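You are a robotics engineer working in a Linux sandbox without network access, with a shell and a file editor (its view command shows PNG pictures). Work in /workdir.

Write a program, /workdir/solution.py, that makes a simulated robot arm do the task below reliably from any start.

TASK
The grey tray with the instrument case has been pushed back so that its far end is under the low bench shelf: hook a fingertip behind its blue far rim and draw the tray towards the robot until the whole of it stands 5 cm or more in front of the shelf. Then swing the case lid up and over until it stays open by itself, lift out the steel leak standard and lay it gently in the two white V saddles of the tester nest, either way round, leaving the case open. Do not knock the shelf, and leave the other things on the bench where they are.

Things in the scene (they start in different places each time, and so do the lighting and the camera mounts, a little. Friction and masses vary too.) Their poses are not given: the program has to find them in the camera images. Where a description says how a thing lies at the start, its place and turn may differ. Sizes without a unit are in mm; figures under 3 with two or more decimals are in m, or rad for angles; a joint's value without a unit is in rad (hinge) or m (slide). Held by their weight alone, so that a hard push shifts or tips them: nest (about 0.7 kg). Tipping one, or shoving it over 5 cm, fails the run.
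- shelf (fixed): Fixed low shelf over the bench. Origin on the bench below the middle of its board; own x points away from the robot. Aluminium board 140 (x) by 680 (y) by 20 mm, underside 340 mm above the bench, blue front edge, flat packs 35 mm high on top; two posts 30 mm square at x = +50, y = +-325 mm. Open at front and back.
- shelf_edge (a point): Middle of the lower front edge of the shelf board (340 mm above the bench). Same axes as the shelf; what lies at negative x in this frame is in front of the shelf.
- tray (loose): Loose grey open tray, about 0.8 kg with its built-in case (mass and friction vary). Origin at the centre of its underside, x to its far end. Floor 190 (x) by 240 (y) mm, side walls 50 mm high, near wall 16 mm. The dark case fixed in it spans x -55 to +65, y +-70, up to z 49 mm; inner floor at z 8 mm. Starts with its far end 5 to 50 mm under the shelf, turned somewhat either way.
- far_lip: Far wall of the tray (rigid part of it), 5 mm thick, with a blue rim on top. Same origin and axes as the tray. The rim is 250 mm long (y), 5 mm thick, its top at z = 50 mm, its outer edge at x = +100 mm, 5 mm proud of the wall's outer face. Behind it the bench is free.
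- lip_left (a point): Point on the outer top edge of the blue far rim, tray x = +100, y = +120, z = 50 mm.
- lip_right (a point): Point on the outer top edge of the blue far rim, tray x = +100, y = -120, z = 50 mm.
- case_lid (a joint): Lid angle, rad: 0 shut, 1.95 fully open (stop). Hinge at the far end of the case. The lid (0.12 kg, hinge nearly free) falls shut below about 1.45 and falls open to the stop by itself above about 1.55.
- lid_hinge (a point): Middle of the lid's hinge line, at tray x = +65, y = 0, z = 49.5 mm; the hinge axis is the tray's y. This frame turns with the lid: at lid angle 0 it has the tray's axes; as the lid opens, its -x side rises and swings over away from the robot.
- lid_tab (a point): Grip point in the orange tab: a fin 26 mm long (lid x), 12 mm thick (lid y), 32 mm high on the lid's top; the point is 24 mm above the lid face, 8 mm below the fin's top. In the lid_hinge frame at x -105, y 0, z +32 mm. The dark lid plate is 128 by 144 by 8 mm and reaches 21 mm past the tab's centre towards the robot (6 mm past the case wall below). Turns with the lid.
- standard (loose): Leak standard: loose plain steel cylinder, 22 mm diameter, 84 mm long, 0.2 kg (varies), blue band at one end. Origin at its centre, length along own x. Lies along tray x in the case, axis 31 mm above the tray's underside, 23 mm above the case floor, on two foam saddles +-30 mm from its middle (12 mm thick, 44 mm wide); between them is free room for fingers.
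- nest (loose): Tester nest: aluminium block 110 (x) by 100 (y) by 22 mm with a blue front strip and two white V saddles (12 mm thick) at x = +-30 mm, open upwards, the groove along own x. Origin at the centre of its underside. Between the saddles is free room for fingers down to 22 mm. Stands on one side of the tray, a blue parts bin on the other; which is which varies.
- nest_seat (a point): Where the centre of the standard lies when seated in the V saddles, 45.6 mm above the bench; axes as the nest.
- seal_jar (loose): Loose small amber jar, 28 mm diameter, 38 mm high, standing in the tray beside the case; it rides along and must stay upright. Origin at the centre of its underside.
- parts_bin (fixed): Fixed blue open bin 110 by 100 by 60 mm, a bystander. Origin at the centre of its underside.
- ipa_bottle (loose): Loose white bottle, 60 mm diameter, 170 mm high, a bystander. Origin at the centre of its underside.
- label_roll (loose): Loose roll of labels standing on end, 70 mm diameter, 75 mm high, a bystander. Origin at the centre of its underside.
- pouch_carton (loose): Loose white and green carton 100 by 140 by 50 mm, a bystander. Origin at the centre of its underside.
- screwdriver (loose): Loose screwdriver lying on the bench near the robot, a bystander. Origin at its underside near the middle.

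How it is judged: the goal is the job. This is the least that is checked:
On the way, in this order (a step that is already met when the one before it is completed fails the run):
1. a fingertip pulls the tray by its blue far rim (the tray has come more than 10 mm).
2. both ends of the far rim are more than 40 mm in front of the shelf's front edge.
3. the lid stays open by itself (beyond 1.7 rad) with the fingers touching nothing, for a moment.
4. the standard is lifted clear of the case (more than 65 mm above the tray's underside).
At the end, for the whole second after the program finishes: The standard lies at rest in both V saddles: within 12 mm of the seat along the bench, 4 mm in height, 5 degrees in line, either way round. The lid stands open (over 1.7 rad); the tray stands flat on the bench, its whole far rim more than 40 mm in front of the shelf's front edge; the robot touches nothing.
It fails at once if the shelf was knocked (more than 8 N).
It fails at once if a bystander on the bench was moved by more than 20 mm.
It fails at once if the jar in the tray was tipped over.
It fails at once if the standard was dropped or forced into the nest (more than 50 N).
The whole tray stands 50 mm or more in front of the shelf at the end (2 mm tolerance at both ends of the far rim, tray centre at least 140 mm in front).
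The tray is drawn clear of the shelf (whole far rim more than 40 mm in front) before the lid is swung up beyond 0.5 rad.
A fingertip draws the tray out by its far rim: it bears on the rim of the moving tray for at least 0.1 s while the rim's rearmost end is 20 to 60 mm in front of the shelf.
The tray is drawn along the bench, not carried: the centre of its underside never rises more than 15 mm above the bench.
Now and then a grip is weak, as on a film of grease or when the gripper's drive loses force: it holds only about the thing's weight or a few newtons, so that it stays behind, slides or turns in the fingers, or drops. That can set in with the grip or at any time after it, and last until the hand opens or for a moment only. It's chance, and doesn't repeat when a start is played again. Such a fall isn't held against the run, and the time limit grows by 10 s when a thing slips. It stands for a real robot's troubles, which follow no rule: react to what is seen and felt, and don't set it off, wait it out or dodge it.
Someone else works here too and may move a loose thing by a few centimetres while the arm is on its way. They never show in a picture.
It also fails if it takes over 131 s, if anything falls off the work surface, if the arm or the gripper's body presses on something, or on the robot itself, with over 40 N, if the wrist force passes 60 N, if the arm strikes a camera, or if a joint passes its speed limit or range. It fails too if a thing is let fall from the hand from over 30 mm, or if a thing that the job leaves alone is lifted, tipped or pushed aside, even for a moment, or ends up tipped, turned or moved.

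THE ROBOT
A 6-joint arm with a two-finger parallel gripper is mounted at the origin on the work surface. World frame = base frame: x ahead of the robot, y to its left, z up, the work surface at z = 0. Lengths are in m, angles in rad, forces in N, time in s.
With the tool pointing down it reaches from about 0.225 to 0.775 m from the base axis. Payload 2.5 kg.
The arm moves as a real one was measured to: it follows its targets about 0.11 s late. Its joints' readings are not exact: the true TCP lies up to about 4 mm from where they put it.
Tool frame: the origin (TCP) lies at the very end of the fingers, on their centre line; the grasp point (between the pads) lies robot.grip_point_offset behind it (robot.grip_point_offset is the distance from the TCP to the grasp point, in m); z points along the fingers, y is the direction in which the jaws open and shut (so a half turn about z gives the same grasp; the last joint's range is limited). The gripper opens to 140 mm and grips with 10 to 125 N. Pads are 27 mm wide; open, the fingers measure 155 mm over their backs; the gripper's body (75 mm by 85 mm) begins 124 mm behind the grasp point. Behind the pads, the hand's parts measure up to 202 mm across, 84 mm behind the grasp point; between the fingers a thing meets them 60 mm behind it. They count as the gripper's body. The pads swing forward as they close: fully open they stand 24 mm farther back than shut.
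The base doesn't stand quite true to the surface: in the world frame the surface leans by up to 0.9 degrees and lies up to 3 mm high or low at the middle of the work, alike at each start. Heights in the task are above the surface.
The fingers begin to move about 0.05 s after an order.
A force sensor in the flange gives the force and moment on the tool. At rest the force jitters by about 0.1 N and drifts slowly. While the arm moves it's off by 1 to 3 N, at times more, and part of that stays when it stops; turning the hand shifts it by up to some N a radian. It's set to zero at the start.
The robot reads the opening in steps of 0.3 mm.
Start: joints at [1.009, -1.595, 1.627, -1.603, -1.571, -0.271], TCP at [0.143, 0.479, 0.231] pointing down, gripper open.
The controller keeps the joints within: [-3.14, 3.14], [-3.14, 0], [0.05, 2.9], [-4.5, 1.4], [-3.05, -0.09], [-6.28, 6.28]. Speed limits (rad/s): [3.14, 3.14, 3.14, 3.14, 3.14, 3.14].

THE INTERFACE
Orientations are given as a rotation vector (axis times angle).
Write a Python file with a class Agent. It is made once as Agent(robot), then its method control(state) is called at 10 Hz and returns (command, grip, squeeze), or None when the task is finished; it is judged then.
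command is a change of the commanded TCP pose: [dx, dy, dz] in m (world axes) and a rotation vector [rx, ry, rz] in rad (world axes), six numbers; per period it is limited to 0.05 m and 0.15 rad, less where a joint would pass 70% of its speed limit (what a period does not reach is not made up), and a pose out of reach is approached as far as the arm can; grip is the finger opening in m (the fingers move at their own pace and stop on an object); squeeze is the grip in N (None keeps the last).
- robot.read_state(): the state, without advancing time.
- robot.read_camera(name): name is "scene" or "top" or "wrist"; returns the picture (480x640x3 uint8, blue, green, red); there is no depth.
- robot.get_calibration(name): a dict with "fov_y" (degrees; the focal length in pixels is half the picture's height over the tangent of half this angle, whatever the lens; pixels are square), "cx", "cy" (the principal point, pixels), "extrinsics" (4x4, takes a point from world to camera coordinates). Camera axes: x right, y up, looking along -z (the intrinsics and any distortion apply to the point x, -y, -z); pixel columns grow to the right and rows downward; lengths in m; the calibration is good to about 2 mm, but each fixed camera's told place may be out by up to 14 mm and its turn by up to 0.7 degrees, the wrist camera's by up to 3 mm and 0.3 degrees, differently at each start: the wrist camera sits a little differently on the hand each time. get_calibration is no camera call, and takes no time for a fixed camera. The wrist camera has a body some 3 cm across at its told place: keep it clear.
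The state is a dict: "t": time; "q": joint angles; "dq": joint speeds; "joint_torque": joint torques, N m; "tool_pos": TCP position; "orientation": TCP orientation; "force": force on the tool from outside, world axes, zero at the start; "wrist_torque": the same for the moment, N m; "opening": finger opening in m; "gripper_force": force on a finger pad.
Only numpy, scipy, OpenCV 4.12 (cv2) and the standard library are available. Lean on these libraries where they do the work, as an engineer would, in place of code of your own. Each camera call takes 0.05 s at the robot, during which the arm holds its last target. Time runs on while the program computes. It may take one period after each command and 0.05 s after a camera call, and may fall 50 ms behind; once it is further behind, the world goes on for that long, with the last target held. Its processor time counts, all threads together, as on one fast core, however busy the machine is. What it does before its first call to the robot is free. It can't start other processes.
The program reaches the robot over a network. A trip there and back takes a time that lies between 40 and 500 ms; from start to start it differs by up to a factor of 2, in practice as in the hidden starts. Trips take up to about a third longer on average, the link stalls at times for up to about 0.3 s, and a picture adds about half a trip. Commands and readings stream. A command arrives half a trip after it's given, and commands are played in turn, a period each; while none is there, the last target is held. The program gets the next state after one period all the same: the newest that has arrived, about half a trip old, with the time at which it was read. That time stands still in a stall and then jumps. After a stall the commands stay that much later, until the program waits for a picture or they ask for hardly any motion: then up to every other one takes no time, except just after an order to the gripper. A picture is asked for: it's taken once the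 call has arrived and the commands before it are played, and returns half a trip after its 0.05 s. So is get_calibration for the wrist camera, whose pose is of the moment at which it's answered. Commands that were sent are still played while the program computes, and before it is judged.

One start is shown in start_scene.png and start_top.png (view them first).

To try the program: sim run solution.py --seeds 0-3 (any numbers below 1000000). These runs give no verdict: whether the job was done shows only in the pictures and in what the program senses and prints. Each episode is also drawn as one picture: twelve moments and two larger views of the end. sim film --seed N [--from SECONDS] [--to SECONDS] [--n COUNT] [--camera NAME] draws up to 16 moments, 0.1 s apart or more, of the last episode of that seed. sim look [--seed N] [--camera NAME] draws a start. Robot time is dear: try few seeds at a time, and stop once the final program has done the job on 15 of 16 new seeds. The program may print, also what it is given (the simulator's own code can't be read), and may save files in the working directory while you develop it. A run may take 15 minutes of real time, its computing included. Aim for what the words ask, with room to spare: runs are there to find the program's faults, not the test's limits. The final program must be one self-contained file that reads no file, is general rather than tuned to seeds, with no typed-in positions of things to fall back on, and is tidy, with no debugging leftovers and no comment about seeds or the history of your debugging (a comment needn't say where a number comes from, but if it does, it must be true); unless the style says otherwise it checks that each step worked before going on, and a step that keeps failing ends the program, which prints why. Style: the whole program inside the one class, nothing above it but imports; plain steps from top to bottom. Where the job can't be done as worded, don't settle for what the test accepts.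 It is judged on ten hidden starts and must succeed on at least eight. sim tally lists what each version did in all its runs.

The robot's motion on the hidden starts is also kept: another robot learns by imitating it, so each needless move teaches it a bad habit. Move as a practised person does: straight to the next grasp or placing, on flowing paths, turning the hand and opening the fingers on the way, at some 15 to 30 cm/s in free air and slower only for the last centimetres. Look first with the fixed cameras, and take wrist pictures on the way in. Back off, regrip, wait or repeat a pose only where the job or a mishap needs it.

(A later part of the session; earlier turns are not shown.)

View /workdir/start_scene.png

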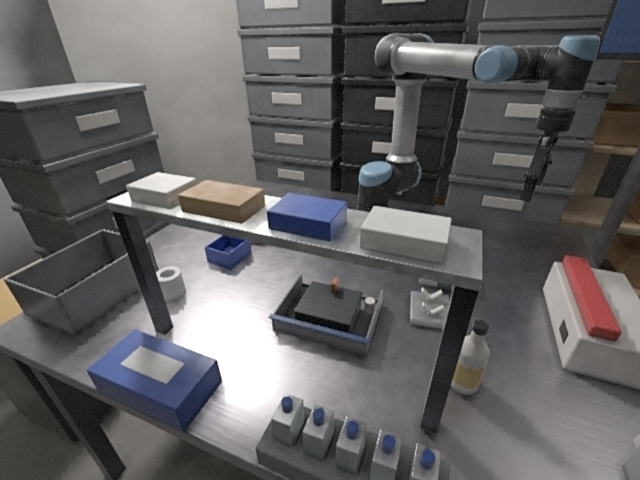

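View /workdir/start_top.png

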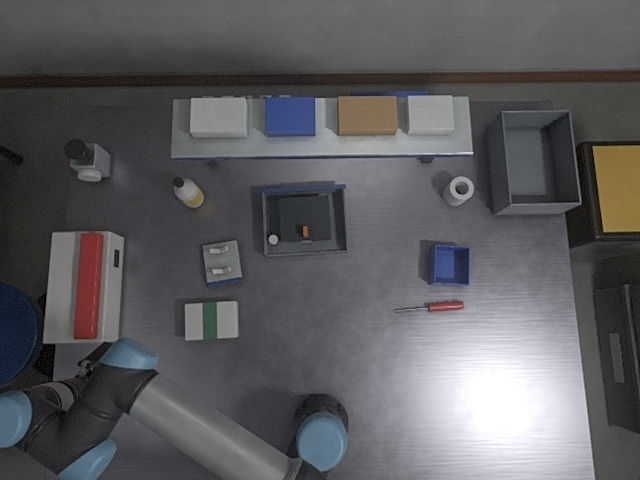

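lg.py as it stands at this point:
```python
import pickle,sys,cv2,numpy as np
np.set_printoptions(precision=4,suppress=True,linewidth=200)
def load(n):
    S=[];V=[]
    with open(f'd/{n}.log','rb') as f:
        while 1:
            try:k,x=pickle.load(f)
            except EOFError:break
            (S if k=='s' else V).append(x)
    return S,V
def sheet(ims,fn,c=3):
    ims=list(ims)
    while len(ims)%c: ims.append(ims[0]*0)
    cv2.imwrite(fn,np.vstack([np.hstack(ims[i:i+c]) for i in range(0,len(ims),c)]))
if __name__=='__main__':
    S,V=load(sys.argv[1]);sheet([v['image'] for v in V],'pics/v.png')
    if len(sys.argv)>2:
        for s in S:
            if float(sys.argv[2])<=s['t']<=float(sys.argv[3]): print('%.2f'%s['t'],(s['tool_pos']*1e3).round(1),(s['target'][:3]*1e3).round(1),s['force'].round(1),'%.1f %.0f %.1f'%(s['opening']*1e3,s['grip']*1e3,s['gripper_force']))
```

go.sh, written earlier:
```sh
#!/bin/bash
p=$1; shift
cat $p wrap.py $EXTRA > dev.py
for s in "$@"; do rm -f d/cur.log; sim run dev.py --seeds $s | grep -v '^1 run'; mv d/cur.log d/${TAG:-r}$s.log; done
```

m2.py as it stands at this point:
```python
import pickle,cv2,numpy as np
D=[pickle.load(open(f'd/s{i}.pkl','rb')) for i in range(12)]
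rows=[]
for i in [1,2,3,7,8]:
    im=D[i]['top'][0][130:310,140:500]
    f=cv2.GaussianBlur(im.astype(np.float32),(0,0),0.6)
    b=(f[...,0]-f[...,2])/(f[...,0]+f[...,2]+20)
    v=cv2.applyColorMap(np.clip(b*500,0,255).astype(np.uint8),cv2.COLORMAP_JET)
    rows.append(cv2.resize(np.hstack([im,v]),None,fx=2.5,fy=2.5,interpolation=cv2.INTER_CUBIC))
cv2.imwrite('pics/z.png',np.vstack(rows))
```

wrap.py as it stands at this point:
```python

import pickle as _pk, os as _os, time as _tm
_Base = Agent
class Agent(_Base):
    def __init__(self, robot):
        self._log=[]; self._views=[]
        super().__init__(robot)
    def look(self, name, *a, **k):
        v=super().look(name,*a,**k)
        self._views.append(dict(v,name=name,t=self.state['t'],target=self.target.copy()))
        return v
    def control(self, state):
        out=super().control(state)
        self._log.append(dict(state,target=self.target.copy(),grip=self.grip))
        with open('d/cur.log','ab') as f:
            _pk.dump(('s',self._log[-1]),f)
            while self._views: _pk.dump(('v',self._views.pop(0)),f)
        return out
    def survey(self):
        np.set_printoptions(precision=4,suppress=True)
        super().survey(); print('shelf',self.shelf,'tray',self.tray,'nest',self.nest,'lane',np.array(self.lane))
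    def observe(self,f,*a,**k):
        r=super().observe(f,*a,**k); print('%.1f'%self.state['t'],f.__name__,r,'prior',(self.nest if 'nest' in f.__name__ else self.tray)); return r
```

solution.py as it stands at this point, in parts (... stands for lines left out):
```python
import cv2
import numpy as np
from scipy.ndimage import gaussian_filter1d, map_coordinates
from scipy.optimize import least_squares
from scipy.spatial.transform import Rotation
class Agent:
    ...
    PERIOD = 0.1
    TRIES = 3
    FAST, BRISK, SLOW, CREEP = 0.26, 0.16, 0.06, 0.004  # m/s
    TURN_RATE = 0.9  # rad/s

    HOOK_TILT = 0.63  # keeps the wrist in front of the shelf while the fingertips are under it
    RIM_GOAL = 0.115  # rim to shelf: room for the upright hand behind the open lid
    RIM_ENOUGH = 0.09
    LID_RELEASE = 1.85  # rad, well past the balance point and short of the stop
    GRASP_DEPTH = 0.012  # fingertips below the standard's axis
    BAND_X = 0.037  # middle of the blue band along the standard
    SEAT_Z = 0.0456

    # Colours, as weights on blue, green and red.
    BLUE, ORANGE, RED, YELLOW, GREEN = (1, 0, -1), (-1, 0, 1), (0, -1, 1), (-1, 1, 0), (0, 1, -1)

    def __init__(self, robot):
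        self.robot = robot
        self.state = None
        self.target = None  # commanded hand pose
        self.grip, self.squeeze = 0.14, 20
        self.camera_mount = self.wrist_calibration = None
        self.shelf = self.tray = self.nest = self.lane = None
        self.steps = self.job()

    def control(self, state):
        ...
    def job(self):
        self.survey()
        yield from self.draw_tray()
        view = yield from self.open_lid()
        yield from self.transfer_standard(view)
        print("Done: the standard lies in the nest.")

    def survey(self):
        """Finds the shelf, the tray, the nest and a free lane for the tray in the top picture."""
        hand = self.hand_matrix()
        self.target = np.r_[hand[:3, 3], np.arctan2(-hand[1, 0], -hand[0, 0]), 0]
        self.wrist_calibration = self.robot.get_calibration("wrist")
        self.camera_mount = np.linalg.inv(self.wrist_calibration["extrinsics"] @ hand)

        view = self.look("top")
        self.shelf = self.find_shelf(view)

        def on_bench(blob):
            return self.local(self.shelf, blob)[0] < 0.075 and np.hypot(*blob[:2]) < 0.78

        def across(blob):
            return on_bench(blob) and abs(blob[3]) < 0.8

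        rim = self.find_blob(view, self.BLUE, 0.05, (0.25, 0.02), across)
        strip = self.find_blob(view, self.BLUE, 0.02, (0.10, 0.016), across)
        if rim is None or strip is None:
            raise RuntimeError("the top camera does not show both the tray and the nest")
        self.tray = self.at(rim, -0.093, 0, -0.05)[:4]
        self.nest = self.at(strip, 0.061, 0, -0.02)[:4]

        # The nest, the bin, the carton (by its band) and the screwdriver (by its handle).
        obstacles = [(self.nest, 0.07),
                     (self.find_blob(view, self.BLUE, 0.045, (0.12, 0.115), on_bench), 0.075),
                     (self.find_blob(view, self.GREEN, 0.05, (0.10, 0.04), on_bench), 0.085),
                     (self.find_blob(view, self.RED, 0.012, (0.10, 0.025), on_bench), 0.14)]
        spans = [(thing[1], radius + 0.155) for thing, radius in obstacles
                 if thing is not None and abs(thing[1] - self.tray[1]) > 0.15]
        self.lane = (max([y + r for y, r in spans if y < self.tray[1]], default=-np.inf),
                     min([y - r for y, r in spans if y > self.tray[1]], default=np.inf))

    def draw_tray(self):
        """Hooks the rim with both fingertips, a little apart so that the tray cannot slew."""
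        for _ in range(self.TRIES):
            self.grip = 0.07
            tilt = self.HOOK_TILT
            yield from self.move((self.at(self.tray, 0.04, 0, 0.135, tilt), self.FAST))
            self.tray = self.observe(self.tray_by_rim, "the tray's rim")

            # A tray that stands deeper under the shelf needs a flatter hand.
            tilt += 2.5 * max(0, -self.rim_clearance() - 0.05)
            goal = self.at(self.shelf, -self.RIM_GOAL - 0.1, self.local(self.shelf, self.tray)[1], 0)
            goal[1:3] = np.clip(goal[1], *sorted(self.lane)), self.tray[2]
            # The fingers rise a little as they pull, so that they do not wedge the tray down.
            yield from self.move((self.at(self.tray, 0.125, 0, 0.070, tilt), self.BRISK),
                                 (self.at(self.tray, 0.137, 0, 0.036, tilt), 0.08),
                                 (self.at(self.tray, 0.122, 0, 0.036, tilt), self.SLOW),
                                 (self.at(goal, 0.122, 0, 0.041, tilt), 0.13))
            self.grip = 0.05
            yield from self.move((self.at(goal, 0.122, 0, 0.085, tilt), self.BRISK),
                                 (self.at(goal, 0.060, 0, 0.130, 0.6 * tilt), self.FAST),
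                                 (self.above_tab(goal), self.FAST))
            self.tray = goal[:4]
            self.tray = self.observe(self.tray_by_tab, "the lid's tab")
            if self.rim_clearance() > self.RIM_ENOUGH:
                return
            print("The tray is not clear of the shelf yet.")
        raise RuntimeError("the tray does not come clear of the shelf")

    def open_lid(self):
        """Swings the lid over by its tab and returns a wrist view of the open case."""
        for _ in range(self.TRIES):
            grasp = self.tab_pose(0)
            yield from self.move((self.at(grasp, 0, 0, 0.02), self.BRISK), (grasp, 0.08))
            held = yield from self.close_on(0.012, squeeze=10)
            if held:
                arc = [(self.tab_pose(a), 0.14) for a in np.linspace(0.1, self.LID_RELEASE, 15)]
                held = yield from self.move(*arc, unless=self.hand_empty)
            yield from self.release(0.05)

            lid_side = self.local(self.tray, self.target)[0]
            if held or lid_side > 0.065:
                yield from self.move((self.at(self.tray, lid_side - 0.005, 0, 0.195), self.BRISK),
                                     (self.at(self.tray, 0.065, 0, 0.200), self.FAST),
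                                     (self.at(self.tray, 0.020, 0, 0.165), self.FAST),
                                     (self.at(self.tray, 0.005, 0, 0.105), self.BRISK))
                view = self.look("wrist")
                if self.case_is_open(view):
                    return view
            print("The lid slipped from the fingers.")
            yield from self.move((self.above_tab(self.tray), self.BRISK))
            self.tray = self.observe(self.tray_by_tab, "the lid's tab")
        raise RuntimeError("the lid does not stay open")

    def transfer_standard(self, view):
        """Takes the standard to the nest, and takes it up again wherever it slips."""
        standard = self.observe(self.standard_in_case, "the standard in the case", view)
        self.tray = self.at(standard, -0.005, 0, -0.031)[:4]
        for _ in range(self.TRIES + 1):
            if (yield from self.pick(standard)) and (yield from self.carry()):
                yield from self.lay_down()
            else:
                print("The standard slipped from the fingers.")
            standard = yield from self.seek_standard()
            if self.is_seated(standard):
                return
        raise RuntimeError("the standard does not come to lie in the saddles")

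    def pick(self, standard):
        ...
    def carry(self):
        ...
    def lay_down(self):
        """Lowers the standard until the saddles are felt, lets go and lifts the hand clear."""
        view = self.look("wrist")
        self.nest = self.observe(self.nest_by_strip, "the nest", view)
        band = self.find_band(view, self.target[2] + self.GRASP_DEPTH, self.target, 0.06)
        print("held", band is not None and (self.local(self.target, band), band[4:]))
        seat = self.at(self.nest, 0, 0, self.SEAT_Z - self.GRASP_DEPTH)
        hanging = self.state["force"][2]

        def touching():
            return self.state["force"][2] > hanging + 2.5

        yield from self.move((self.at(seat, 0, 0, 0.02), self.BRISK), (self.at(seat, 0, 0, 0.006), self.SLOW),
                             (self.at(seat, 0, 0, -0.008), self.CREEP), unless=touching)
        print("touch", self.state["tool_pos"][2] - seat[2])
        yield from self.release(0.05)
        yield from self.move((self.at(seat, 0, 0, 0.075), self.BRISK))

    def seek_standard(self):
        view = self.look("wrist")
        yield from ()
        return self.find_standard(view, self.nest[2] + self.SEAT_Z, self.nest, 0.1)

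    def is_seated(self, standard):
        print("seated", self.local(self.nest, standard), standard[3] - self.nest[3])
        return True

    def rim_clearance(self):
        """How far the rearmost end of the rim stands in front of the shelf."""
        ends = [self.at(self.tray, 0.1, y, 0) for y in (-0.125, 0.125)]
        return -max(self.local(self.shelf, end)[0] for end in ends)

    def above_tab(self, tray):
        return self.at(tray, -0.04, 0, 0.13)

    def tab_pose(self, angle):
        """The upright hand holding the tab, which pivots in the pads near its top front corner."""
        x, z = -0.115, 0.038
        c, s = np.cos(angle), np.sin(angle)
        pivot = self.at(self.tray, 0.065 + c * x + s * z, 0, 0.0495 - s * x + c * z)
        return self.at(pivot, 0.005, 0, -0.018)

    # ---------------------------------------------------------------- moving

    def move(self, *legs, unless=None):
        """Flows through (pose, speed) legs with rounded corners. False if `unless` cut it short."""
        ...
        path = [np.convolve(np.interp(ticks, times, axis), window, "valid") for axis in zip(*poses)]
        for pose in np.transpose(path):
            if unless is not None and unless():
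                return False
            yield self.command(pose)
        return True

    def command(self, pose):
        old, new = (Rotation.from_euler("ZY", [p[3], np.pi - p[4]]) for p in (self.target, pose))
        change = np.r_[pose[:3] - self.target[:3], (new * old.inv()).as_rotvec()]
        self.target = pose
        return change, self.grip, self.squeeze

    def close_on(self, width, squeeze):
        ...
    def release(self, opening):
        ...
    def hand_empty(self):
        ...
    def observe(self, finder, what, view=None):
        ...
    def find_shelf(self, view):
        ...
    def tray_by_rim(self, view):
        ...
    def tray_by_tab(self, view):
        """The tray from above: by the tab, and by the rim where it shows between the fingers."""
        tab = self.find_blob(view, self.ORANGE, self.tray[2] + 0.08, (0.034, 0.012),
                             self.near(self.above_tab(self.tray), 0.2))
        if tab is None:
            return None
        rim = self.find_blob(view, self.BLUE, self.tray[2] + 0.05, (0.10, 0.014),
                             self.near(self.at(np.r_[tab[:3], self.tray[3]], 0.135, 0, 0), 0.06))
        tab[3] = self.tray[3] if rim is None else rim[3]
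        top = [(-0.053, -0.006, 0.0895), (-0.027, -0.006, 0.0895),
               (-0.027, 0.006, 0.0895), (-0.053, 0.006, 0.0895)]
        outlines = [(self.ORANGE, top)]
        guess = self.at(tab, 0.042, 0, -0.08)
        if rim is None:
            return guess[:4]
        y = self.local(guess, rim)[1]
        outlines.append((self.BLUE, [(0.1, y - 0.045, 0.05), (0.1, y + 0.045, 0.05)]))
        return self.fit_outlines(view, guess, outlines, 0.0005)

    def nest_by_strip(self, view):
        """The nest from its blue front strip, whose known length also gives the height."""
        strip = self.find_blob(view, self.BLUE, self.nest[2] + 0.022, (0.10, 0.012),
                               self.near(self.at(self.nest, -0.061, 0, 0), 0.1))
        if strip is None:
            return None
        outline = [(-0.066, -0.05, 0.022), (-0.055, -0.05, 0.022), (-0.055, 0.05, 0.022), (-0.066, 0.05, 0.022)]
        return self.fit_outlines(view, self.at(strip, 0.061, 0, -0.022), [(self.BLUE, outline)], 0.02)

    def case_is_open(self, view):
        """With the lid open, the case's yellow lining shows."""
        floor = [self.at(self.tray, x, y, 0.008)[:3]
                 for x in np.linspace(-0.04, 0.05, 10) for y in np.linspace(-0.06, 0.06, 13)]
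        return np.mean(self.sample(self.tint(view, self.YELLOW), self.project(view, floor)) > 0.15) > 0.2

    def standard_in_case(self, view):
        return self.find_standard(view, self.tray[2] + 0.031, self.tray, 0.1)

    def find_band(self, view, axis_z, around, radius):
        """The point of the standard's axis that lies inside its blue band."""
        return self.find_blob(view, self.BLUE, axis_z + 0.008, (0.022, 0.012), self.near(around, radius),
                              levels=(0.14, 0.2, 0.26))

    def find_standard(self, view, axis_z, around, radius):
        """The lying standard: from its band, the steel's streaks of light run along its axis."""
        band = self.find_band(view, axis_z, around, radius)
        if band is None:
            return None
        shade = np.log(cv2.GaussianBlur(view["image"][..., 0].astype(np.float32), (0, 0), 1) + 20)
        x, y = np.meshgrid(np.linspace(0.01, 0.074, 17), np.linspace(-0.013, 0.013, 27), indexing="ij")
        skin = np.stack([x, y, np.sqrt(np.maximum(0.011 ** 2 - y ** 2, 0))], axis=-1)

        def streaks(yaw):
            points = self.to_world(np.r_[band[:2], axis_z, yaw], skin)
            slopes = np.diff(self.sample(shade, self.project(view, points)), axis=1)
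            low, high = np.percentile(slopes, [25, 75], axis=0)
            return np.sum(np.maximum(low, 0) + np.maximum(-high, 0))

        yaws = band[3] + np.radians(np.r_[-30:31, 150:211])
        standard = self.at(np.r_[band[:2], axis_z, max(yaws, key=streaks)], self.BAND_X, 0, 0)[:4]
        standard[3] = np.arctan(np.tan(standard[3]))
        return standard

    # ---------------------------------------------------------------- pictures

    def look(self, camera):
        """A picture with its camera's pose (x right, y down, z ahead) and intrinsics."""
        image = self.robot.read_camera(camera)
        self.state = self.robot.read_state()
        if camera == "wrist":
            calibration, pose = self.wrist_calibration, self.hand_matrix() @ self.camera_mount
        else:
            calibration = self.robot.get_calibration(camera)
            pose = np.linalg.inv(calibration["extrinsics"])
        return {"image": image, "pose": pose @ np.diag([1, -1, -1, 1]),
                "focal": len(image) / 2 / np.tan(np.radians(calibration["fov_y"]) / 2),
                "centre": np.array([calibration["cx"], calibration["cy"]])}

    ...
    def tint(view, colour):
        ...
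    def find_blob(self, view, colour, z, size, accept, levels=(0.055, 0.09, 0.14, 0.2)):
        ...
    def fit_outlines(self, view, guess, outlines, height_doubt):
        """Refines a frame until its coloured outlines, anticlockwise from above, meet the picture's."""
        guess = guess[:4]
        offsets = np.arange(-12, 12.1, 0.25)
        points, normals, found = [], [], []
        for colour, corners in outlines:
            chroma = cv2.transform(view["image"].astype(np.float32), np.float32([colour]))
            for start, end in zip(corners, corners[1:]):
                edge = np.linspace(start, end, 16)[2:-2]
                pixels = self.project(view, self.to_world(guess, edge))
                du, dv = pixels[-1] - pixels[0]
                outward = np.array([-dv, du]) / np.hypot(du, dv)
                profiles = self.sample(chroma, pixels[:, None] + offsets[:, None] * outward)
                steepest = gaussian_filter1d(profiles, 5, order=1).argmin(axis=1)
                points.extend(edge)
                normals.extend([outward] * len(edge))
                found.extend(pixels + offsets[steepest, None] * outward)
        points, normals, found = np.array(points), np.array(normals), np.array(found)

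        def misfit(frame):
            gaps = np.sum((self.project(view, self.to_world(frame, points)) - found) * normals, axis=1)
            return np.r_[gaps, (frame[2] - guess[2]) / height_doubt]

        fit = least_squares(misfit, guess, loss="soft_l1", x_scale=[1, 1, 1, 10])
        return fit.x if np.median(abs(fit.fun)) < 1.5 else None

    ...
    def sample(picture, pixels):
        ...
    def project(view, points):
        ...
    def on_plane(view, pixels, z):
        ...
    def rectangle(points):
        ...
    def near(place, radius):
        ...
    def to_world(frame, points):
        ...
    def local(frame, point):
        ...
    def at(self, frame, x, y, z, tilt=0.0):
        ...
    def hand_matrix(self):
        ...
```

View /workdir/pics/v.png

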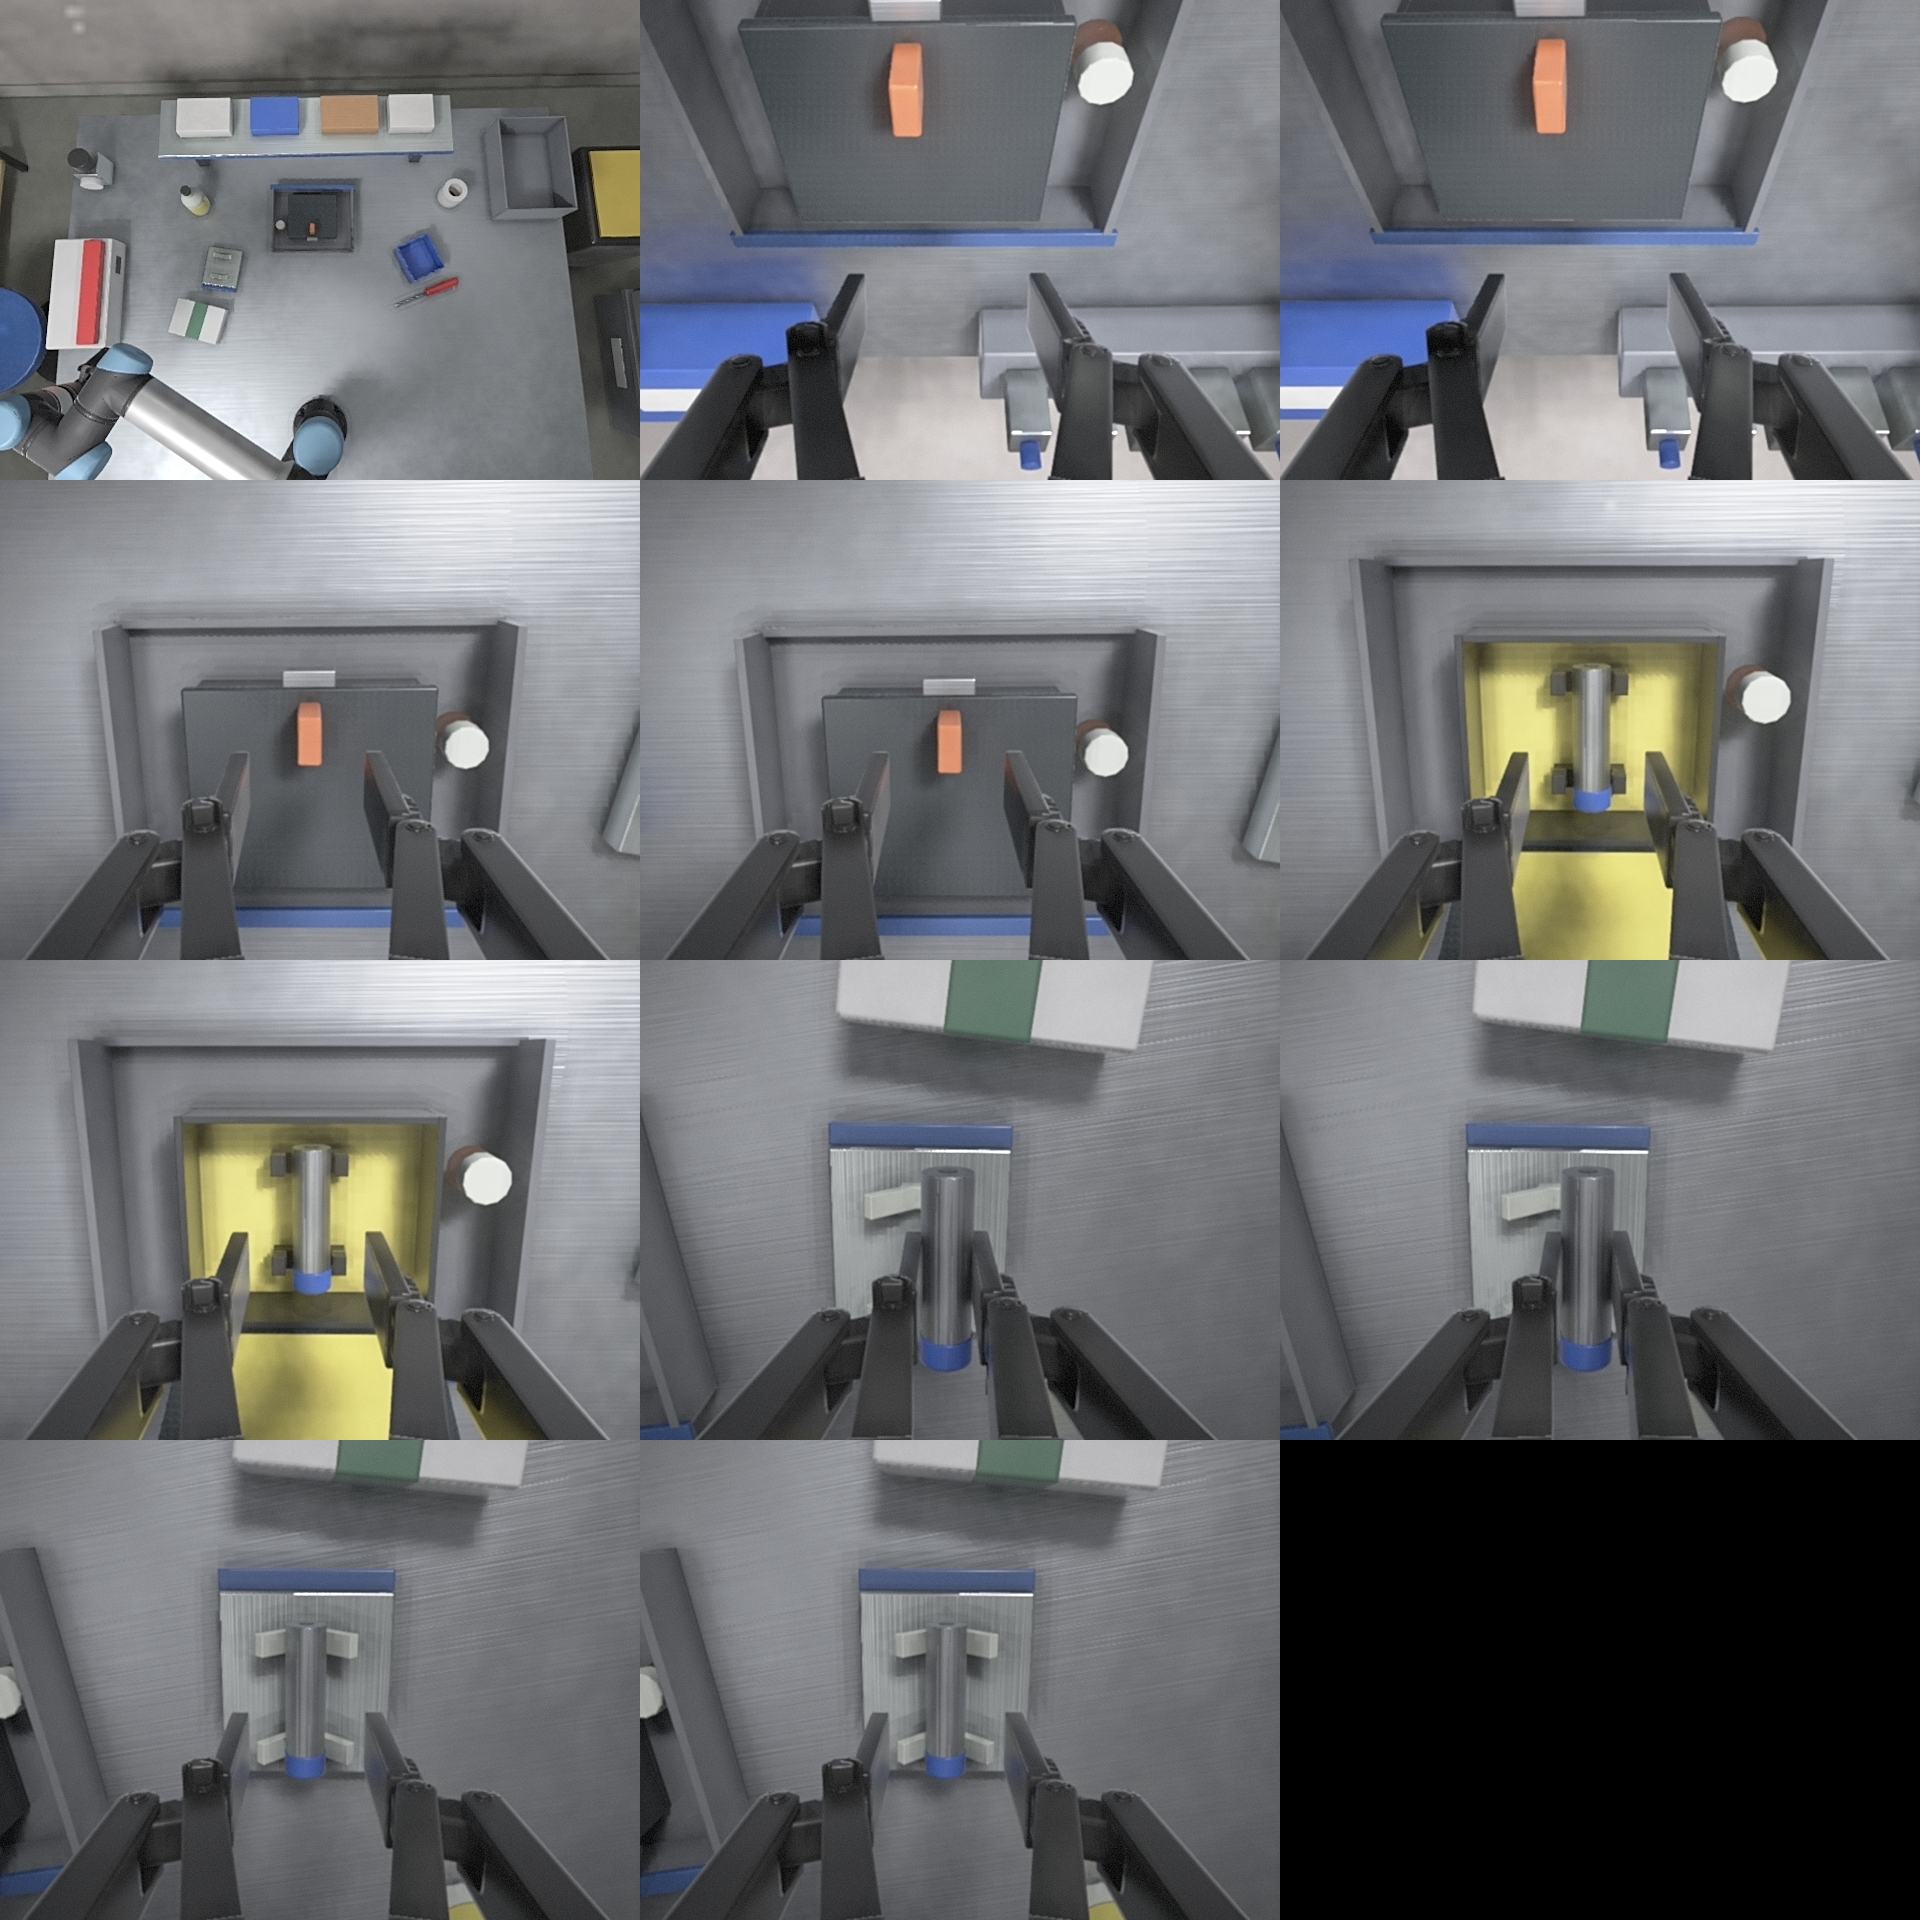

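```bash
cd /workdir; cat > g2.py <<'E'
from lg import *
from solution import *
S,V=load('r1');A=Agent(None)
for i,v in enumerate(V[1:]):
    k=i//2
    A.tray=np.array([.5744,.0239,0,-.0287]) if k==0 else np.array([.435,.0088,-.0047,-.0086]);A.nest=np.array([.4376,.2943,0,-.1486])
    f=[A.tray_by_rim,A.tray_by_tab,A.standard_in_case,A.nest_by_strip,A.nest_by_strip][k]
    print('%.2f'%v['t'],v['pose'][:3,3],f(v))
for n,i in(('r0',1),('r1',2)):
    S,V=load(n);v=V[i];v.setdefault('focal',v.get('f'))
    p=v['target'];R=Rotation.from_euler('ZY',[p[3],np.pi-p[4]])
    ys=np.arange(.034,.052,.0001)
    for sg in(1,-1):
        z,y=np.meshgrid(np.linspace(-.045,-.01,12),ys,indexing='ij')
        P=np.stack([0*z+.0135,sg*y,z],-1)@R.as_matrix().T+p[:3]
        pr=A.sample(v['image'][...,0].astype(float),A.project(v,P))
        print(n,sg,ys[gaussian_filter1d(pr,5,order=1).argmax(1)]*1e3)
E
python3 g2.py
```

```text
4.31 [0.4142 0.0223 0.2655] [ 0.592   0.0058 -0.0047 -0.0259]
4.82 [0.4142 0.0223 0.2655] [ 0.5898  0.0075 -0.0047 -0.0352]
9.85 [0.3103 0.0036 0.3486] [ 0.433   0.0075 -0.0082 -0.0037]
10.39 [0.3102 0.0036 0.3487] [ 0.4358  0.0073 -0.0047 -0.0054]
16.34 [0.356  0.0015 0.3237] [ 0.4439  0.008   0.0263 -0.0112]
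16.89 [0.356  0.0015 0.3236] [ 0.4447  0.008   0.0263 -0.0099]
21.28 [0.3527 0.3007 0.3082] [ 0.4519  0.2731 -0.0061 -0.1766]
21.73 [0.3528 0.3007 0.3082] [ 0.452   0.2719 -0.0059 -0.1732]
24.66 [0.3674 0.2804 0.326 ] [ 0.4509  0.268  -0.005  -0.1934]
25.19 [0.3674 0.2804 0.3261] [ 0.451   0.2688 -0.006  -0.1812]
r0 1 [40.2 40.  39.9 39.9 39.9 40.  40.1 40.  39.9 39.9 40.  40.1]
r0 -1 [41.8 41.7 41.7 41.7 41.8 41.8 41.8 41.7 41.8 41.9 41.7 41.7]
r1 1 [37.3 37.5 37.6 37.6 37.9 37.8 37.7 37.7 37.7 37.8 37.7 37.6]
r1 -1 [44.6 44.6 44.7 44.7 44.6 44.7 44.8 44.6 44.8 44.7 44.7 44.7]
```

```bash
cd /workdir; cat > ed.py <<'E'
import re
s=open('solution.py').read()
def rep(a,b):
    global s
    assert s.count(a)>=1,a
    s=s.replace(a,b)
def meth(name,new):
    global s
    m=re.search(r'    def %s\(.*?(?=\n\n    (def |@|# ---))'%name,s,re.S); assert m,name
    s=s[:m.start()]+new.strip('\n')+s[m.end():]
def save(): open('solution.py','w').write(s)
E
cat > e1.py <<'E'
from ed import *
rep('''            yield from self.move((self.at(self.tray, 0.04, 0, 0.135, tilt), self.FAST))
            self.tray = self.observe(self.tray_by_rim, "the tray's rim")
''','''            yield from self.move((self.at(self.tray, 0.06, 0, 0.145, tilt), self.FAST))
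            tray = yield from self.observe(self.tray_by_rim, "the tray's rim")
            if attempt == 0:
                tray = self.align_cameras(tray)
            self.tray = tray
''')
rep('''        for _ in range(self.TRIES):
            self.grip = 0.07''','''        for attempt in range(self.TRIES):
            self.grip = 0.07''')
rep('self.tray = self.observe(','self.tray = yield from self.observe(')
rep('''        view = yield from self.open_lid()
        yield from self.transfer_standard(view)''','''        yield from self.open_lid()
        yield from self.transfer_standard()''')
rep('''its tab and returns a wrist view of the open case."""''','''its tab, and ends with the hand above the open case."""''')
rep('''                view = self.look("wrist")
                if self.case_is_open(view):
                    return view''','''                if self.case_is_open((yield from self.wrist_view())):
                    return''')
rep('''        self.shelf = self.tray =''','''        self.view = None  # latest wrist view
        self.shelf = self.tray =''')
meth('transfer_standard','''
    def transfer_standard(self):
        """Takes the standard to the nest, and takes it up again wherever it slips."""
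        standard = self.standard_in_case(self.view)
        if standard is None:
            standard = yield from self.observe(self.standard_in_case, "the standard in the case")
        if not self.lies_along(self.tray, standard):
            self.tray = self.at(standard, -0.005, 0, -0.031)[:4]
        for _ in range(self.TRIES + 1):
            in_saddles = self.lies_along(self.tray, standard) or self.lies_along(self.nest, standard)
            depth = 0.012 if in_saddles else 0.007  # of the fingertips below the standard's axis
            if (yield from self.pick(standard, depth)) and (yield from self.carry()):
                yield from self.lay_down(depth, in_saddles)
            standard = yield from self.seek_standard()
            if self.is_seated(standard):
                return
            print("The standard slipped; taking it up again.")
        raise RuntimeError("the standard does not come to lie in the saddles")
''')
meth('pick','''
    def pick(self, standard, depth):
        grasp = self.at(standard, 0, 0, -depth)
        yield from self.move((self.at(grasp, 0, 0, 0.035), self.BRISK), (grasp, 0.08))
        return (yield from self.close_on(0.022, squeeze=15))
''')
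meth('lay_down','''
    def lay_down(self, depth, depth_is_sure):
        """Lowers the standard until the saddles are felt, and lets go."""
        nest = self.nest_by_strip((yield from self.wrist_view()))
        if nest is None:
            print("The nest is not where it stood; looking from higher up.")
            yield from self.move((self.at(self.nest, 0, 0, 0.16, 0.3), self.BRISK))
            nest = yield from self.observe(self.nest_by_strip, "the nest")
        self.nest = nest

        # The band shows whether the standard has shifted in the fingers.
        bands = self.find_bands(self.view, self.target[2] + depth, self.near(self.target, 0.06))
        places = [x for x, y, _ in (self.local(self.target, band) for band in bands) if abs(y) < 0.006]
        shift = places[0] - np.sign(places[0]) * self.BAND_X if places else 0
        doubt = 0.006 if depth_is_sure and places and abs(shift) < 0.004 else 0.015
        seat = self.at(self.nest, -np.clip(shift, -0.007, 0.007), 0, self.SEAT_Z - depth)
        hanging = self.state["force"][2]

        def unloaded():
            return self.hand_empty() or (self.state["tool_pos"][2] < seat[2] + doubt + 0.002
                                         and self.state["force"][2] > hanging + 2.5)

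        yield from self.move((self.at(seat, 0, 0, doubt + 0.02), self.BRISK),
                             (self.at(seat, 0, 0, doubt), self.SLOW),
                             (self.at(seat, 0, 0, -0.008), self.CREEP), unless=unloaded)
        print("touch", self.state["tool_pos"][2] - seat[2], shift, doubt, [self.local(self.view["pose"][:4,3]*0+0, b)[:0] for b in bands[:0]])
        yield from self.release(0.05)
''')
meth('seek_standard','''
    def seek_standard(self):
        """Lifts the open hand and finds where the standard has come to rest."""
        self.grip = 0.05
        place = np.r_[self.state["tool_pos"][:2], self.tray[2], self.target[3]]
        for height in (0.10, 0.24):
            yield from self.travel(self.at(place, 0, 0, height))
            view = yield from self.wrist_view()
            standard = self.standard_anywhere(view)
            if standard is not None:
                break
        else:
            raise RuntimeError("the standard has slipped out of sight")

        for _ in range(2 * self.TRIES):
            if self.lies_along(self.tray, standard) or self.lies_along(self.nest, standard):
                return standard
            yield from self.travel(np.r_[standard[:2], self.tray[2] + 0.10, standard[3], 0])
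            before, standard = standard, (yield from self.observe(self.standard_anywhere, "the standard"))
            if self.near(before, 0.004)(standard):
                return standard
        raise RuntimeError("the standard does not come to rest")
''')
meth('is_seated','''
    def lies_along(self, holder, standard):
        """Whether the standard lies in the saddles of the tray's case or of the nest."""
        x, y, _ = self.local(holder, standard)
        return abs(x) < 0.02 and abs(y) < 0.005 and abs(standard[3] - holder[3]) < 0.08

    def is_seated(self, standard):
        return self.lies_along(self.nest, standard) and abs(self.local(self.nest, standard)[0]) < 0.009
''')
rep('''    def command(self, pose):''','''    def travel(self, pose):
        """Moves to a pose, rising first if the fingers are down among the things."""
        raised = self.target.copy()
        raised[2] = max(raised[2], self.tray[2] + 0.085)
        yield from self.move((raised, self.BRISK), (pose, self.BRISK))

    def command(self, pose):''')
meth('observe','''
    def observe(self, finder, what):
        """Runs a finder on a wrist view, with fresh pictures if it finds nothing."""
        for _ in range(self.TRIES):
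            found = finder((yield from self.wrist_view()))
            if found is not None:
                return found
        raise RuntimeError(f"the wrist camera does not show {what}")

    def align_cameras(self, tray):
        """Corrects both cameras' errors with the first wrist view, and returns the corrected tray."""
        # The backs of the two fingers lie equally far from the hand's centre line.
        hand = self.hand_matrix()
        widths = self.state["opening"] / 2 + np.arange(0.001, 0.012, 0.0001)
        z, y = np.meshgrid(np.linspace(-0.045, -0.01, 12), widths, indexing="ij")
        backs = []
        for side in (1, -1):
            points = np.stack([np.full_like(z, 0.0135), side * y, z], axis=-1) @ hand[:3, :3].T + hand[:3, 3]
            profiles = self.sample(self.view["image"][..., 0].astype(float), self.project(self.view, points))
            backs.append(side * np.median(widths[gaussian_filter1d(profiles, 5, order=1).argmax(axis=1)]))
        self.camera_mount[1, 3] -= np.mean(backs)
        tray = tray - np.r_[hand[:3, 1] * np.mean(backs), 0]
        print("backs", backs)

        # The tray's offset is mostly the top camera's error, but someone may have moved the tray:
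        # so only a limited share is passed on, and the shelf is only ever taken to be nearer.
        offset = np.clip(tray[:2] - self.tray[:2], -0.015, 0.015)
        self.nest[:2] += offset
        self.nest[2] = tray[2]
        self.lane += offset[1]
        self.shelf[0] += min(offset[0], 0)
        return tray
''')
rep('''self.lane = (max([y + r for y, r in spans if y < self.tray[1]], default=-np.inf),
                     min([y - r for y, r in spans if y > self.tray[1]], default=np.inf))''','''self.lane = np.sort([max([y + r for y, r in spans if y < self.tray[1]], default=-np.inf),
                             min([y - r for y, r in spans if y > self.tray[1]], default=np.inf)])''')
rep('*sorted(self.lane)','*self.lane')
rep('''        return self.fit_outlines(view, self.at(strip, 0.061, 0, -0.022), [(self.BLUE, outline)], 0.02)''','''        return self.fit_outlines(view, self.at(strip, 0.061, 0, -0.022), [(self.BLUE, outline)], 0.02)''')
rep('''        return fit.x if np.median(abs(fit.fun)) < 1.5 else None''','''        return fit.x if np.median(abs(fit.fun)) < 1.5 and abs(fit.x[2] - guess[2]) < 0.016 else None''')
rep('outlines, 0.0005)','outlines, 0.00005)')
rep('''    GRASP_DEPTH = 0.012  # fingertips below the standard's axis\n''','')
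meth('standard_in_case','''
    def standard_in_case(self, view):
        return self.find_standard(view, self.tray[2] + 0.031, self.near(self.tray, 0.1))

    def standard_anywhere(self, view):
        """The standard, at the height of whatever it lies on."""
        nest = self.nest_by_strip(view)
        if nest is not None:
            self.nest = nest
        axis_z = self.tray[2] + 0.031
        for _ in range(2):
            standard = self.find_standard(view, axis_z, self.near(self.target, 0.3))
            if standard is None:
                break
            axis_z = self.rest_height(standard)
        return standard

    def rest_height(self, standard):
        x, y, _ = abs(self.local(self.nest, standard))
        if x < 0.065 and y < 0.05:
            return self.nest[2] + (self.SEAT_Z if y < 0.025 else 0.033)
        x, y, _ = abs(self.local(self.tray, standard))
        if x < 0.06 and y < 0.07:
            return self.tray[2] + (0.031 if y < 0.025 else 0.019)
        if x < 0.095 and y < 0.12:
            return self.tray[2] + 0.016
        return (self.tray[2] + self.nest[2]) / 2 + 0.011
''')
meth('find_band','''
    def find_bands(self, view, axis_z, accept):
        """Patches that may be the standard's blue band, placed over the standard's axis."""
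        return self.find_blobs(view, self.BLUE, axis_z + 0.008, (0.022, 0.012), accept, (0.14, 0.22))
''')
meth('find_standard','''
    def find_standard(self, view, axis_z, accept):
        """The lying standard: from its band, the steel's streaks of light run along its axis."""
        shade = np.log(cv2.GaussianBlur(view["image"][..., 0].astype(np.float32), (0, 0), 1) + 20)
        x, y = np.meshgrid(np.linspace(0.01, 0.074, 17), np.linspace(-0.013, 0.013, 27), indexing="ij")
        skin = np.stack([x, y, np.sqrt(np.maximum(0.011 ** 2 - y ** 2, 0))], axis=-1)
        frames = [np.r_[band[:2], axis_z, band[3] + turn]
                  for band in self.find_bands(view, axis_z, accept)
                  for turn in np.radians(np.r_[-30:31, 150:211])]
        if not frames:
            return None
        slopes = np.diff(self.sample(shade, self.project(view, [self.to_world(f, skin) for f in frames])))
        low, high = np.percentile(slopes, [25, 75], axis=1)
        streaks = np.sum(np.maximum(low, 0) + np.maximum(-high, 0), axis=1)
        standard = self.at(frames[streaks.argmax()], self.BAND_X, 0, 0)[:4]
        standard[3] = np.arctan(np.tan(standard[3]))
        print("  std", standard, streaks.max(), len(frames)/122)
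        return standard
''')
meth('find_blob','''
    def find_blob(self, view, colour, z, size, accept):
        return next(iter(self.find_blobs(view, colour, z, size, accept, (0.055, 0.09, 0.14, 0.2))), None)

    def find_blobs(self, view, colour, z, size, accept, levels):
        """The accepted patches of a colour at height z that match a length and width, best first."""
        tint = self.tint(view, colour)
        matches = []
        for level in levels:
            count, labels, stats, _ = cv2.connectedComponentsWithStats((tint > level).astype(np.uint8))
            for label in range(1, count):
                left, top, width, height, area = stats[label]
                if not 30 <= area <= 15000:
                    continue
                patch = labels[top:top + height, left:left + width] == label
                blob = self.rectangle(self.on_plane(view, np.argwhere(patch)[:, ::-1] + (left, top), z))
                misfit = np.linalg.norm((blob[4:] / size - 1) / (0.3, 0.8))
                if misfit < 1 and accept(blob):
                    matches.append((misfit, blob))
        return [blob for _, blob in sorted(matches, key=lambda match: match[0])]
''')
rep('''    def look(self, camera):''','''    def wrist_view(self):
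        """A wrist picture, once the arm has caught up with its target."""
        for _ in range(2):
            yield self.command(self.target)
        self.view = self.look("wrist")
        return self.view

    def look(self, camera):''')
rep(''', [self.local(self.view["pose"][:4,3]*0+0, b)[:0] for b in bands[:0]])''',')')
save()
E
python3 e1.py
cat >> wrap.py <<'E'
    def is_seated(self,s):
        print('seated?',self.local(self.nest,s),round(s[3]-self.nest[3],3),'nest',self.nest); return super().is_seated(s)
    def lay_down(self,*a):
        p=self.nest.copy(); r=yield from super().lay_down(*a); print('nest',self.nest,'moved',self.nest-p); return r
E
sed -i 's/r=super().observe/r=yield from super().observe/' wrap.py
cat > t_top.py <<'E'
from lg import *
from solution import *
class R:
    def __init__(s,d): s.d=d
    def read_camera(s,n): return s.d[n][0]
    def get_calibration(s,n): return s.d[n][1]
    def read_state(s): return s.d['st']
class B(Agent):
    def find_blob(s,*a):
        r=super().find_blob(*a); print(None if r is None else r[[0,1,4,5]].round(3),end=' '); return r
for i in range(12):
    d=pickle.load(open(f'd/s{i}.pkl','rb'));A=B(R(d));A.state=d['st'];A.survey();print('\n   ',i,A.shelf,A.lane,round(A.rim_clearance(),3))
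E
python3 t_top.py; ./go.sh solution.py 2 3 7 8
```

```text
[0.655 0.064 0.241 0.018] [ 0.395 -0.266  0.099  0.017] [0.434 0.263 0.121 0.119] [0.291 0.345 0.09  0.028] [ 0.353 -0.388  0.099  0.025] 
    0 [ 0.6308  0.0223  0.35   -0.0119] [-0.0454  0.0332] -0.037
[0.667 0.022 0.233 0.019] [0.377 0.303 0.1   0.017] [ 0.45  -0.276  0.118  0.115] [0.287 0.358 0.101 0.036] [ 0.369 -0.342  0.1    0.027] 
    1 [ 0.6498 -0.0203  0.35   -0.0087] [-0.0456  0.0693] -0.026
[ 0.661 -0.055  0.249  0.02 ] [0.451 0.319 0.1   0.013] [ 0.521 -0.316  0.121  0.12 ] [ 0.538 -0.338  0.103  0.041] [ 0.346 -0.406  0.101  0.026] 
    2 [ 0.6404 -0.0886  0.35   -0.0102] [-0.086  0.081] -0.039
[ 0.628 -0.029  0.241  0.021] [ 0.382 -0.303  0.097  0.017] [0.484 0.3   0.118 0.114] [0.326 0.311 0.102 0.037] [ 0.327 -0.372  0.097  0.024] 
    3 [ 0.619  -0.0416  0.35   -0.0027] [-0.0765  0.07  ] -0.025
[ 0.673 -0.031  0.231  0.024] [0.456 0.324 0.096 0.015] [ 0.468 -0.294  0.12   0.106] [0.258 0.326 0.1   0.038] [ 0.292 -0.378  0.097  0.028] 
    4 [ 0.651  -0.0465  0.35   -0.0173] [-0.0636  0.0862] -0.038
[0.627 0.057 0.244 0.022] [ 0.436 -0.315  0.099  0.017] [0.459 0.356 0.118 0.113] [0.303 0.264 0.099 0.037] [ 0.336 -0.41   0.099  0.025] 
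    5 [ 0.6149  0.0712  0.35   -0.0117] [-0.1082  0.0235] -0.033
[0.661 0.022 0.234 0.018] [ 0.42  -0.379  0.096  0.014] [0.408 0.324 0.118 0.111] [0.245 0.327 0.1   0.037] [ 0.317 -0.402  0.097  0.025] 
    6 [0.6335 0.0305 0.35   0.002 ] [-0.1067  0.0867] -0.039
[0.668 0.094 0.234 0.02 ] [ 0.456 -0.369  0.098  0.014] [0.461 0.314 0.119 0.115] [0.269 0.338 0.1   0.036] [ 0.29  -0.344  0.097  0.025] 
    7 [ 0.6551 -0.001   0.35    0.0027] [-0.0488  0.0841] -0.031
[ 0.683 -0.003  0.241  0.017] [0.426 0.298 0.1   0.017] [ 0.421 -0.309  0.12   0.114] [0.327 0.294 0.102 0.037] [ 0.329 -0.406  0.098  0.026] 
    8 [ 0.6589  0.0266  0.35   -0.0103] [-0.0792  0.0543] -0.035
[0.68  0.061 0.249 0.02 ] [0.415 0.338 0.101 0.016] [ 0.408 -0.342  0.118  0.113] [0.303 0.321 0.098 0.032] [ 0.297 -0.365  0.097  0.024] 
    9 [ 0.6569  0.0069  0.35   -0.0085] [-0.0697  0.0806] -0.042
[ 0.682 -0.041  0.242  0.022] [ 0.353 -0.286  0.099  0.016] [0.49  0.379 0.117 0.107] [0.294 0.323 0.095 0.034] [ 0.309 -0.359  0.096  0.024] 
    10 [ 0.6614 -0.0488  0.35   -0.004 ] [-0.0443  0.0829] -0.037
[0.614 0.097 0.238 0.022] [ 0.419 -0.373  0.101  0.018] [0.415 0.346 0.123 0.116] [0.25  0.31  0.1   0.036] [ 0.25  -0.347  0.096  0.025] 
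    11 [ 0.6031  0.0899  0.35   -0.0005] [-0.0521  0.07  ] -0.029
seed 2: ran (25.79 s, 0.07 s of it while the program computed)
  peaks (forces smoothed over 0.04 s; joint_speed as a share of its limit): {'wrist_N': 18.96, 'joint_speed': 0.58}; upsets: ['nest was moved 19 mm at 19.8 s']
  printed:
    shelf [ 0.6405 -0.0866  0.35   -0.0098] tray [ 0.5682 -0.0442  0.     -0.1105] nest [ 0.5102  0.3064  0.     -0.2136] lane [-0.086   0.0479]
    4.7 tray_by_rim [ 0.5587 -0.0448 -0.0057 -0.1195] prior [ 0.5682 -0.0442  0.     -0.1105]
    backs [np.float64(0.039517), np.float64(-0.041267)]
    9.9 tray_by_tab [ 0.4169 -0.0442 -0.0057 -0.0012] prior [ 0.4165 -0.0425 -0.0057 -0.0098]
      std [ 0.4264 -0.0408  0.0253 -0.009 ] 2.316046714782715 2.0
    touch 0.005270890424082648 -8.05591529697211e-05 0.006
    nest [ 0.5166  0.2963 -0.0075 -0.2221] moved [ 0.0158 -0.0103 -0.0018 -0.0086]
      std [ 0.5255  0.2954  0.0253 -0.2243] 1.0194416046142578 2.0
      std [ 0.5196  0.2965  0.0382 -0.2243] 1.0095562934875488 2.0
    seated? [0.0026 0.0003 0.0456] -0.0 nest [ 0.5171  0.2967 -0.0074 -0.2241]
    Done: the standard lies in the nest.
seed 2 drawn, picture: /workdir/pics/film_15_2.png
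seed 3: ran (19.45 s, 0.07 s of it while the program computed)
  peaks (forces smoothed over 0.04 s; joint_speed as a share of its limit): {'wrist_N': 3.82, 'joint_speed': 0.59}; upsets: ['nest was moved 25 mm at 7.3 s']
  printed:
    shelf [ 0.6189 -0.0413  0.35   -0.0028] tray [ 0.5352 -0.0219  0.     -0.0791] nest [ 0.4422 -0.3125  0.     -0.1501] lane [-0.0767  0.07  ]
    4.5 tray_by_rim [ 0.5355 -0.0105 -0.0049 -0.09  ] prior [ 0.5352 -0.0219  0.     -0.0791]
    backs [np.float64(0.040417), np.float64(-0.043167)]
    9.5 tray_by_tab [ 0.4036 -0.0099 -0.0049  0.0026] prior [ 0.404  -0.0088 -0.0049 -0.0028]
    Stopped: the wrist camera does not show the standard in the case.
seed 3 drawn, picture: /workdir/pics/film_16_3.png
seed 7: ran (26.49 s, 0.07 s of it while the program computed)
  peaks (forces smoothed over 0.04 s; joint_speed as a share of its limit): {'wrist_N': 6.65, 'joint_speed': 0.59}
  printed:
    shelf [0.6551 0.004  0.35   0.0027] tray [0.576  0.0852 0.     0.0809] nest [ 0.5131 -0.3482 -0.      0.3453] lane [-0.0487  0.0841]
    4.6 tray_by_rim [ 0.5788  0.087  -0.0041  0.0716] prior [0.576  0.0852 0.     0.0809]
    backs [np.float64(0.039217), np.float64(-0.043917)]
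    9.7 tray_by_tab [ 0.4405  0.0867 -0.0041  0.0214] prior [ 0.4399  0.0882 -0.0041  0.0027]
      std [0.4507 0.0888 0.0269 0.0205] 1.3078317642211914 2.0
    touch 0.0045197130497963735 -0.00031248513671392614 0.006
    nest [ 0.5103 -0.3494 -0.0141  0.3557] moved [-0.0054 -0.0053 -0.01    0.0104]
      std [ 0.5137 -0.3478  0.0269  0.3452] 0.5428972244262695 2.0
      std [ 0.5117 -0.3486  0.0319  0.3452] 0.5641684532165527 2.0
    seated? [ 0.0014 -0.0002  0.0456] -0.012 nest [ 0.5103 -0.3489 -0.0137  0.3572]
    Done: the standard lies in the nest.
seed 7 drawn, picture: /workdir/pics/film_17_7.png
seed 8: ran (31.95 s, 0.12 s of it while the program computed)
  peaks (forces smoothed over 0.04 s; joint_speed as a share of its limit): {'wrist_N': 22.15, 'joint_speed': 0.58}; upsets: ['nest was moved 16 mm at 25.5 s']
  printed:
    shelf [ 0.6588  0.0258  0.35   -0.0103] tray [ 0.5897  0.0013  0.     -0.0373] nest [ 0.4872  0.3041 -0.      0.0965] lane [-0.0793  0.0544]
    5.2 tray_by_rim [ 0.5905  0.0104 -0.0048 -0.0452] prior [ 0.5897  0.0013  0.     -0.0373]
    backs [np.float64(0.038817), np.float64(-0.043467)]
    10.4 tray_by_tab [ 0.4437  0.0118 -0.0048 -0.0079] prior [ 0.4437  0.0142 -0.0048 -0.0103]
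      std [ 0.4509  0.0136  0.0262 -0.0162] 1.4647841453552246 2.0
      std [ 0.4513  0.013   0.0262 -0.0167] 1.542886734008789 2.0
      std [ 0.4513  0.013   0.0262 -0.0167] 1.542886734008789 2.0
    seated? [-0.0657 -0.2975  0.031 ] -0.113 nest [ 0.4881  0.3154 -0.0048  0.0965]
    The standard slipped; taking it up again.
    touch 0.0044878980418133 1.7680395000482796e-06 0.006
    nest [ 0.4966  0.3262 -0.0059  0.0978] moved [ 0.0085  0.0107 -0.001   0.0013]
      std [0.5061 0.3272 0.0262 0.0897] 0.8837156295776367 3.0
      std [0.4999 0.3264 0.0396 0.0897] 0.8781814575195312 3.0
    seated? [ 0.0026 -0.0003  0.0456] 0.002 nest [ 0.4974  0.3265 -0.006   0.0881]
    Done: the standard lies in the nest.
seed 8 drawn, picture: /workdir/pics/film_18_8.png
```

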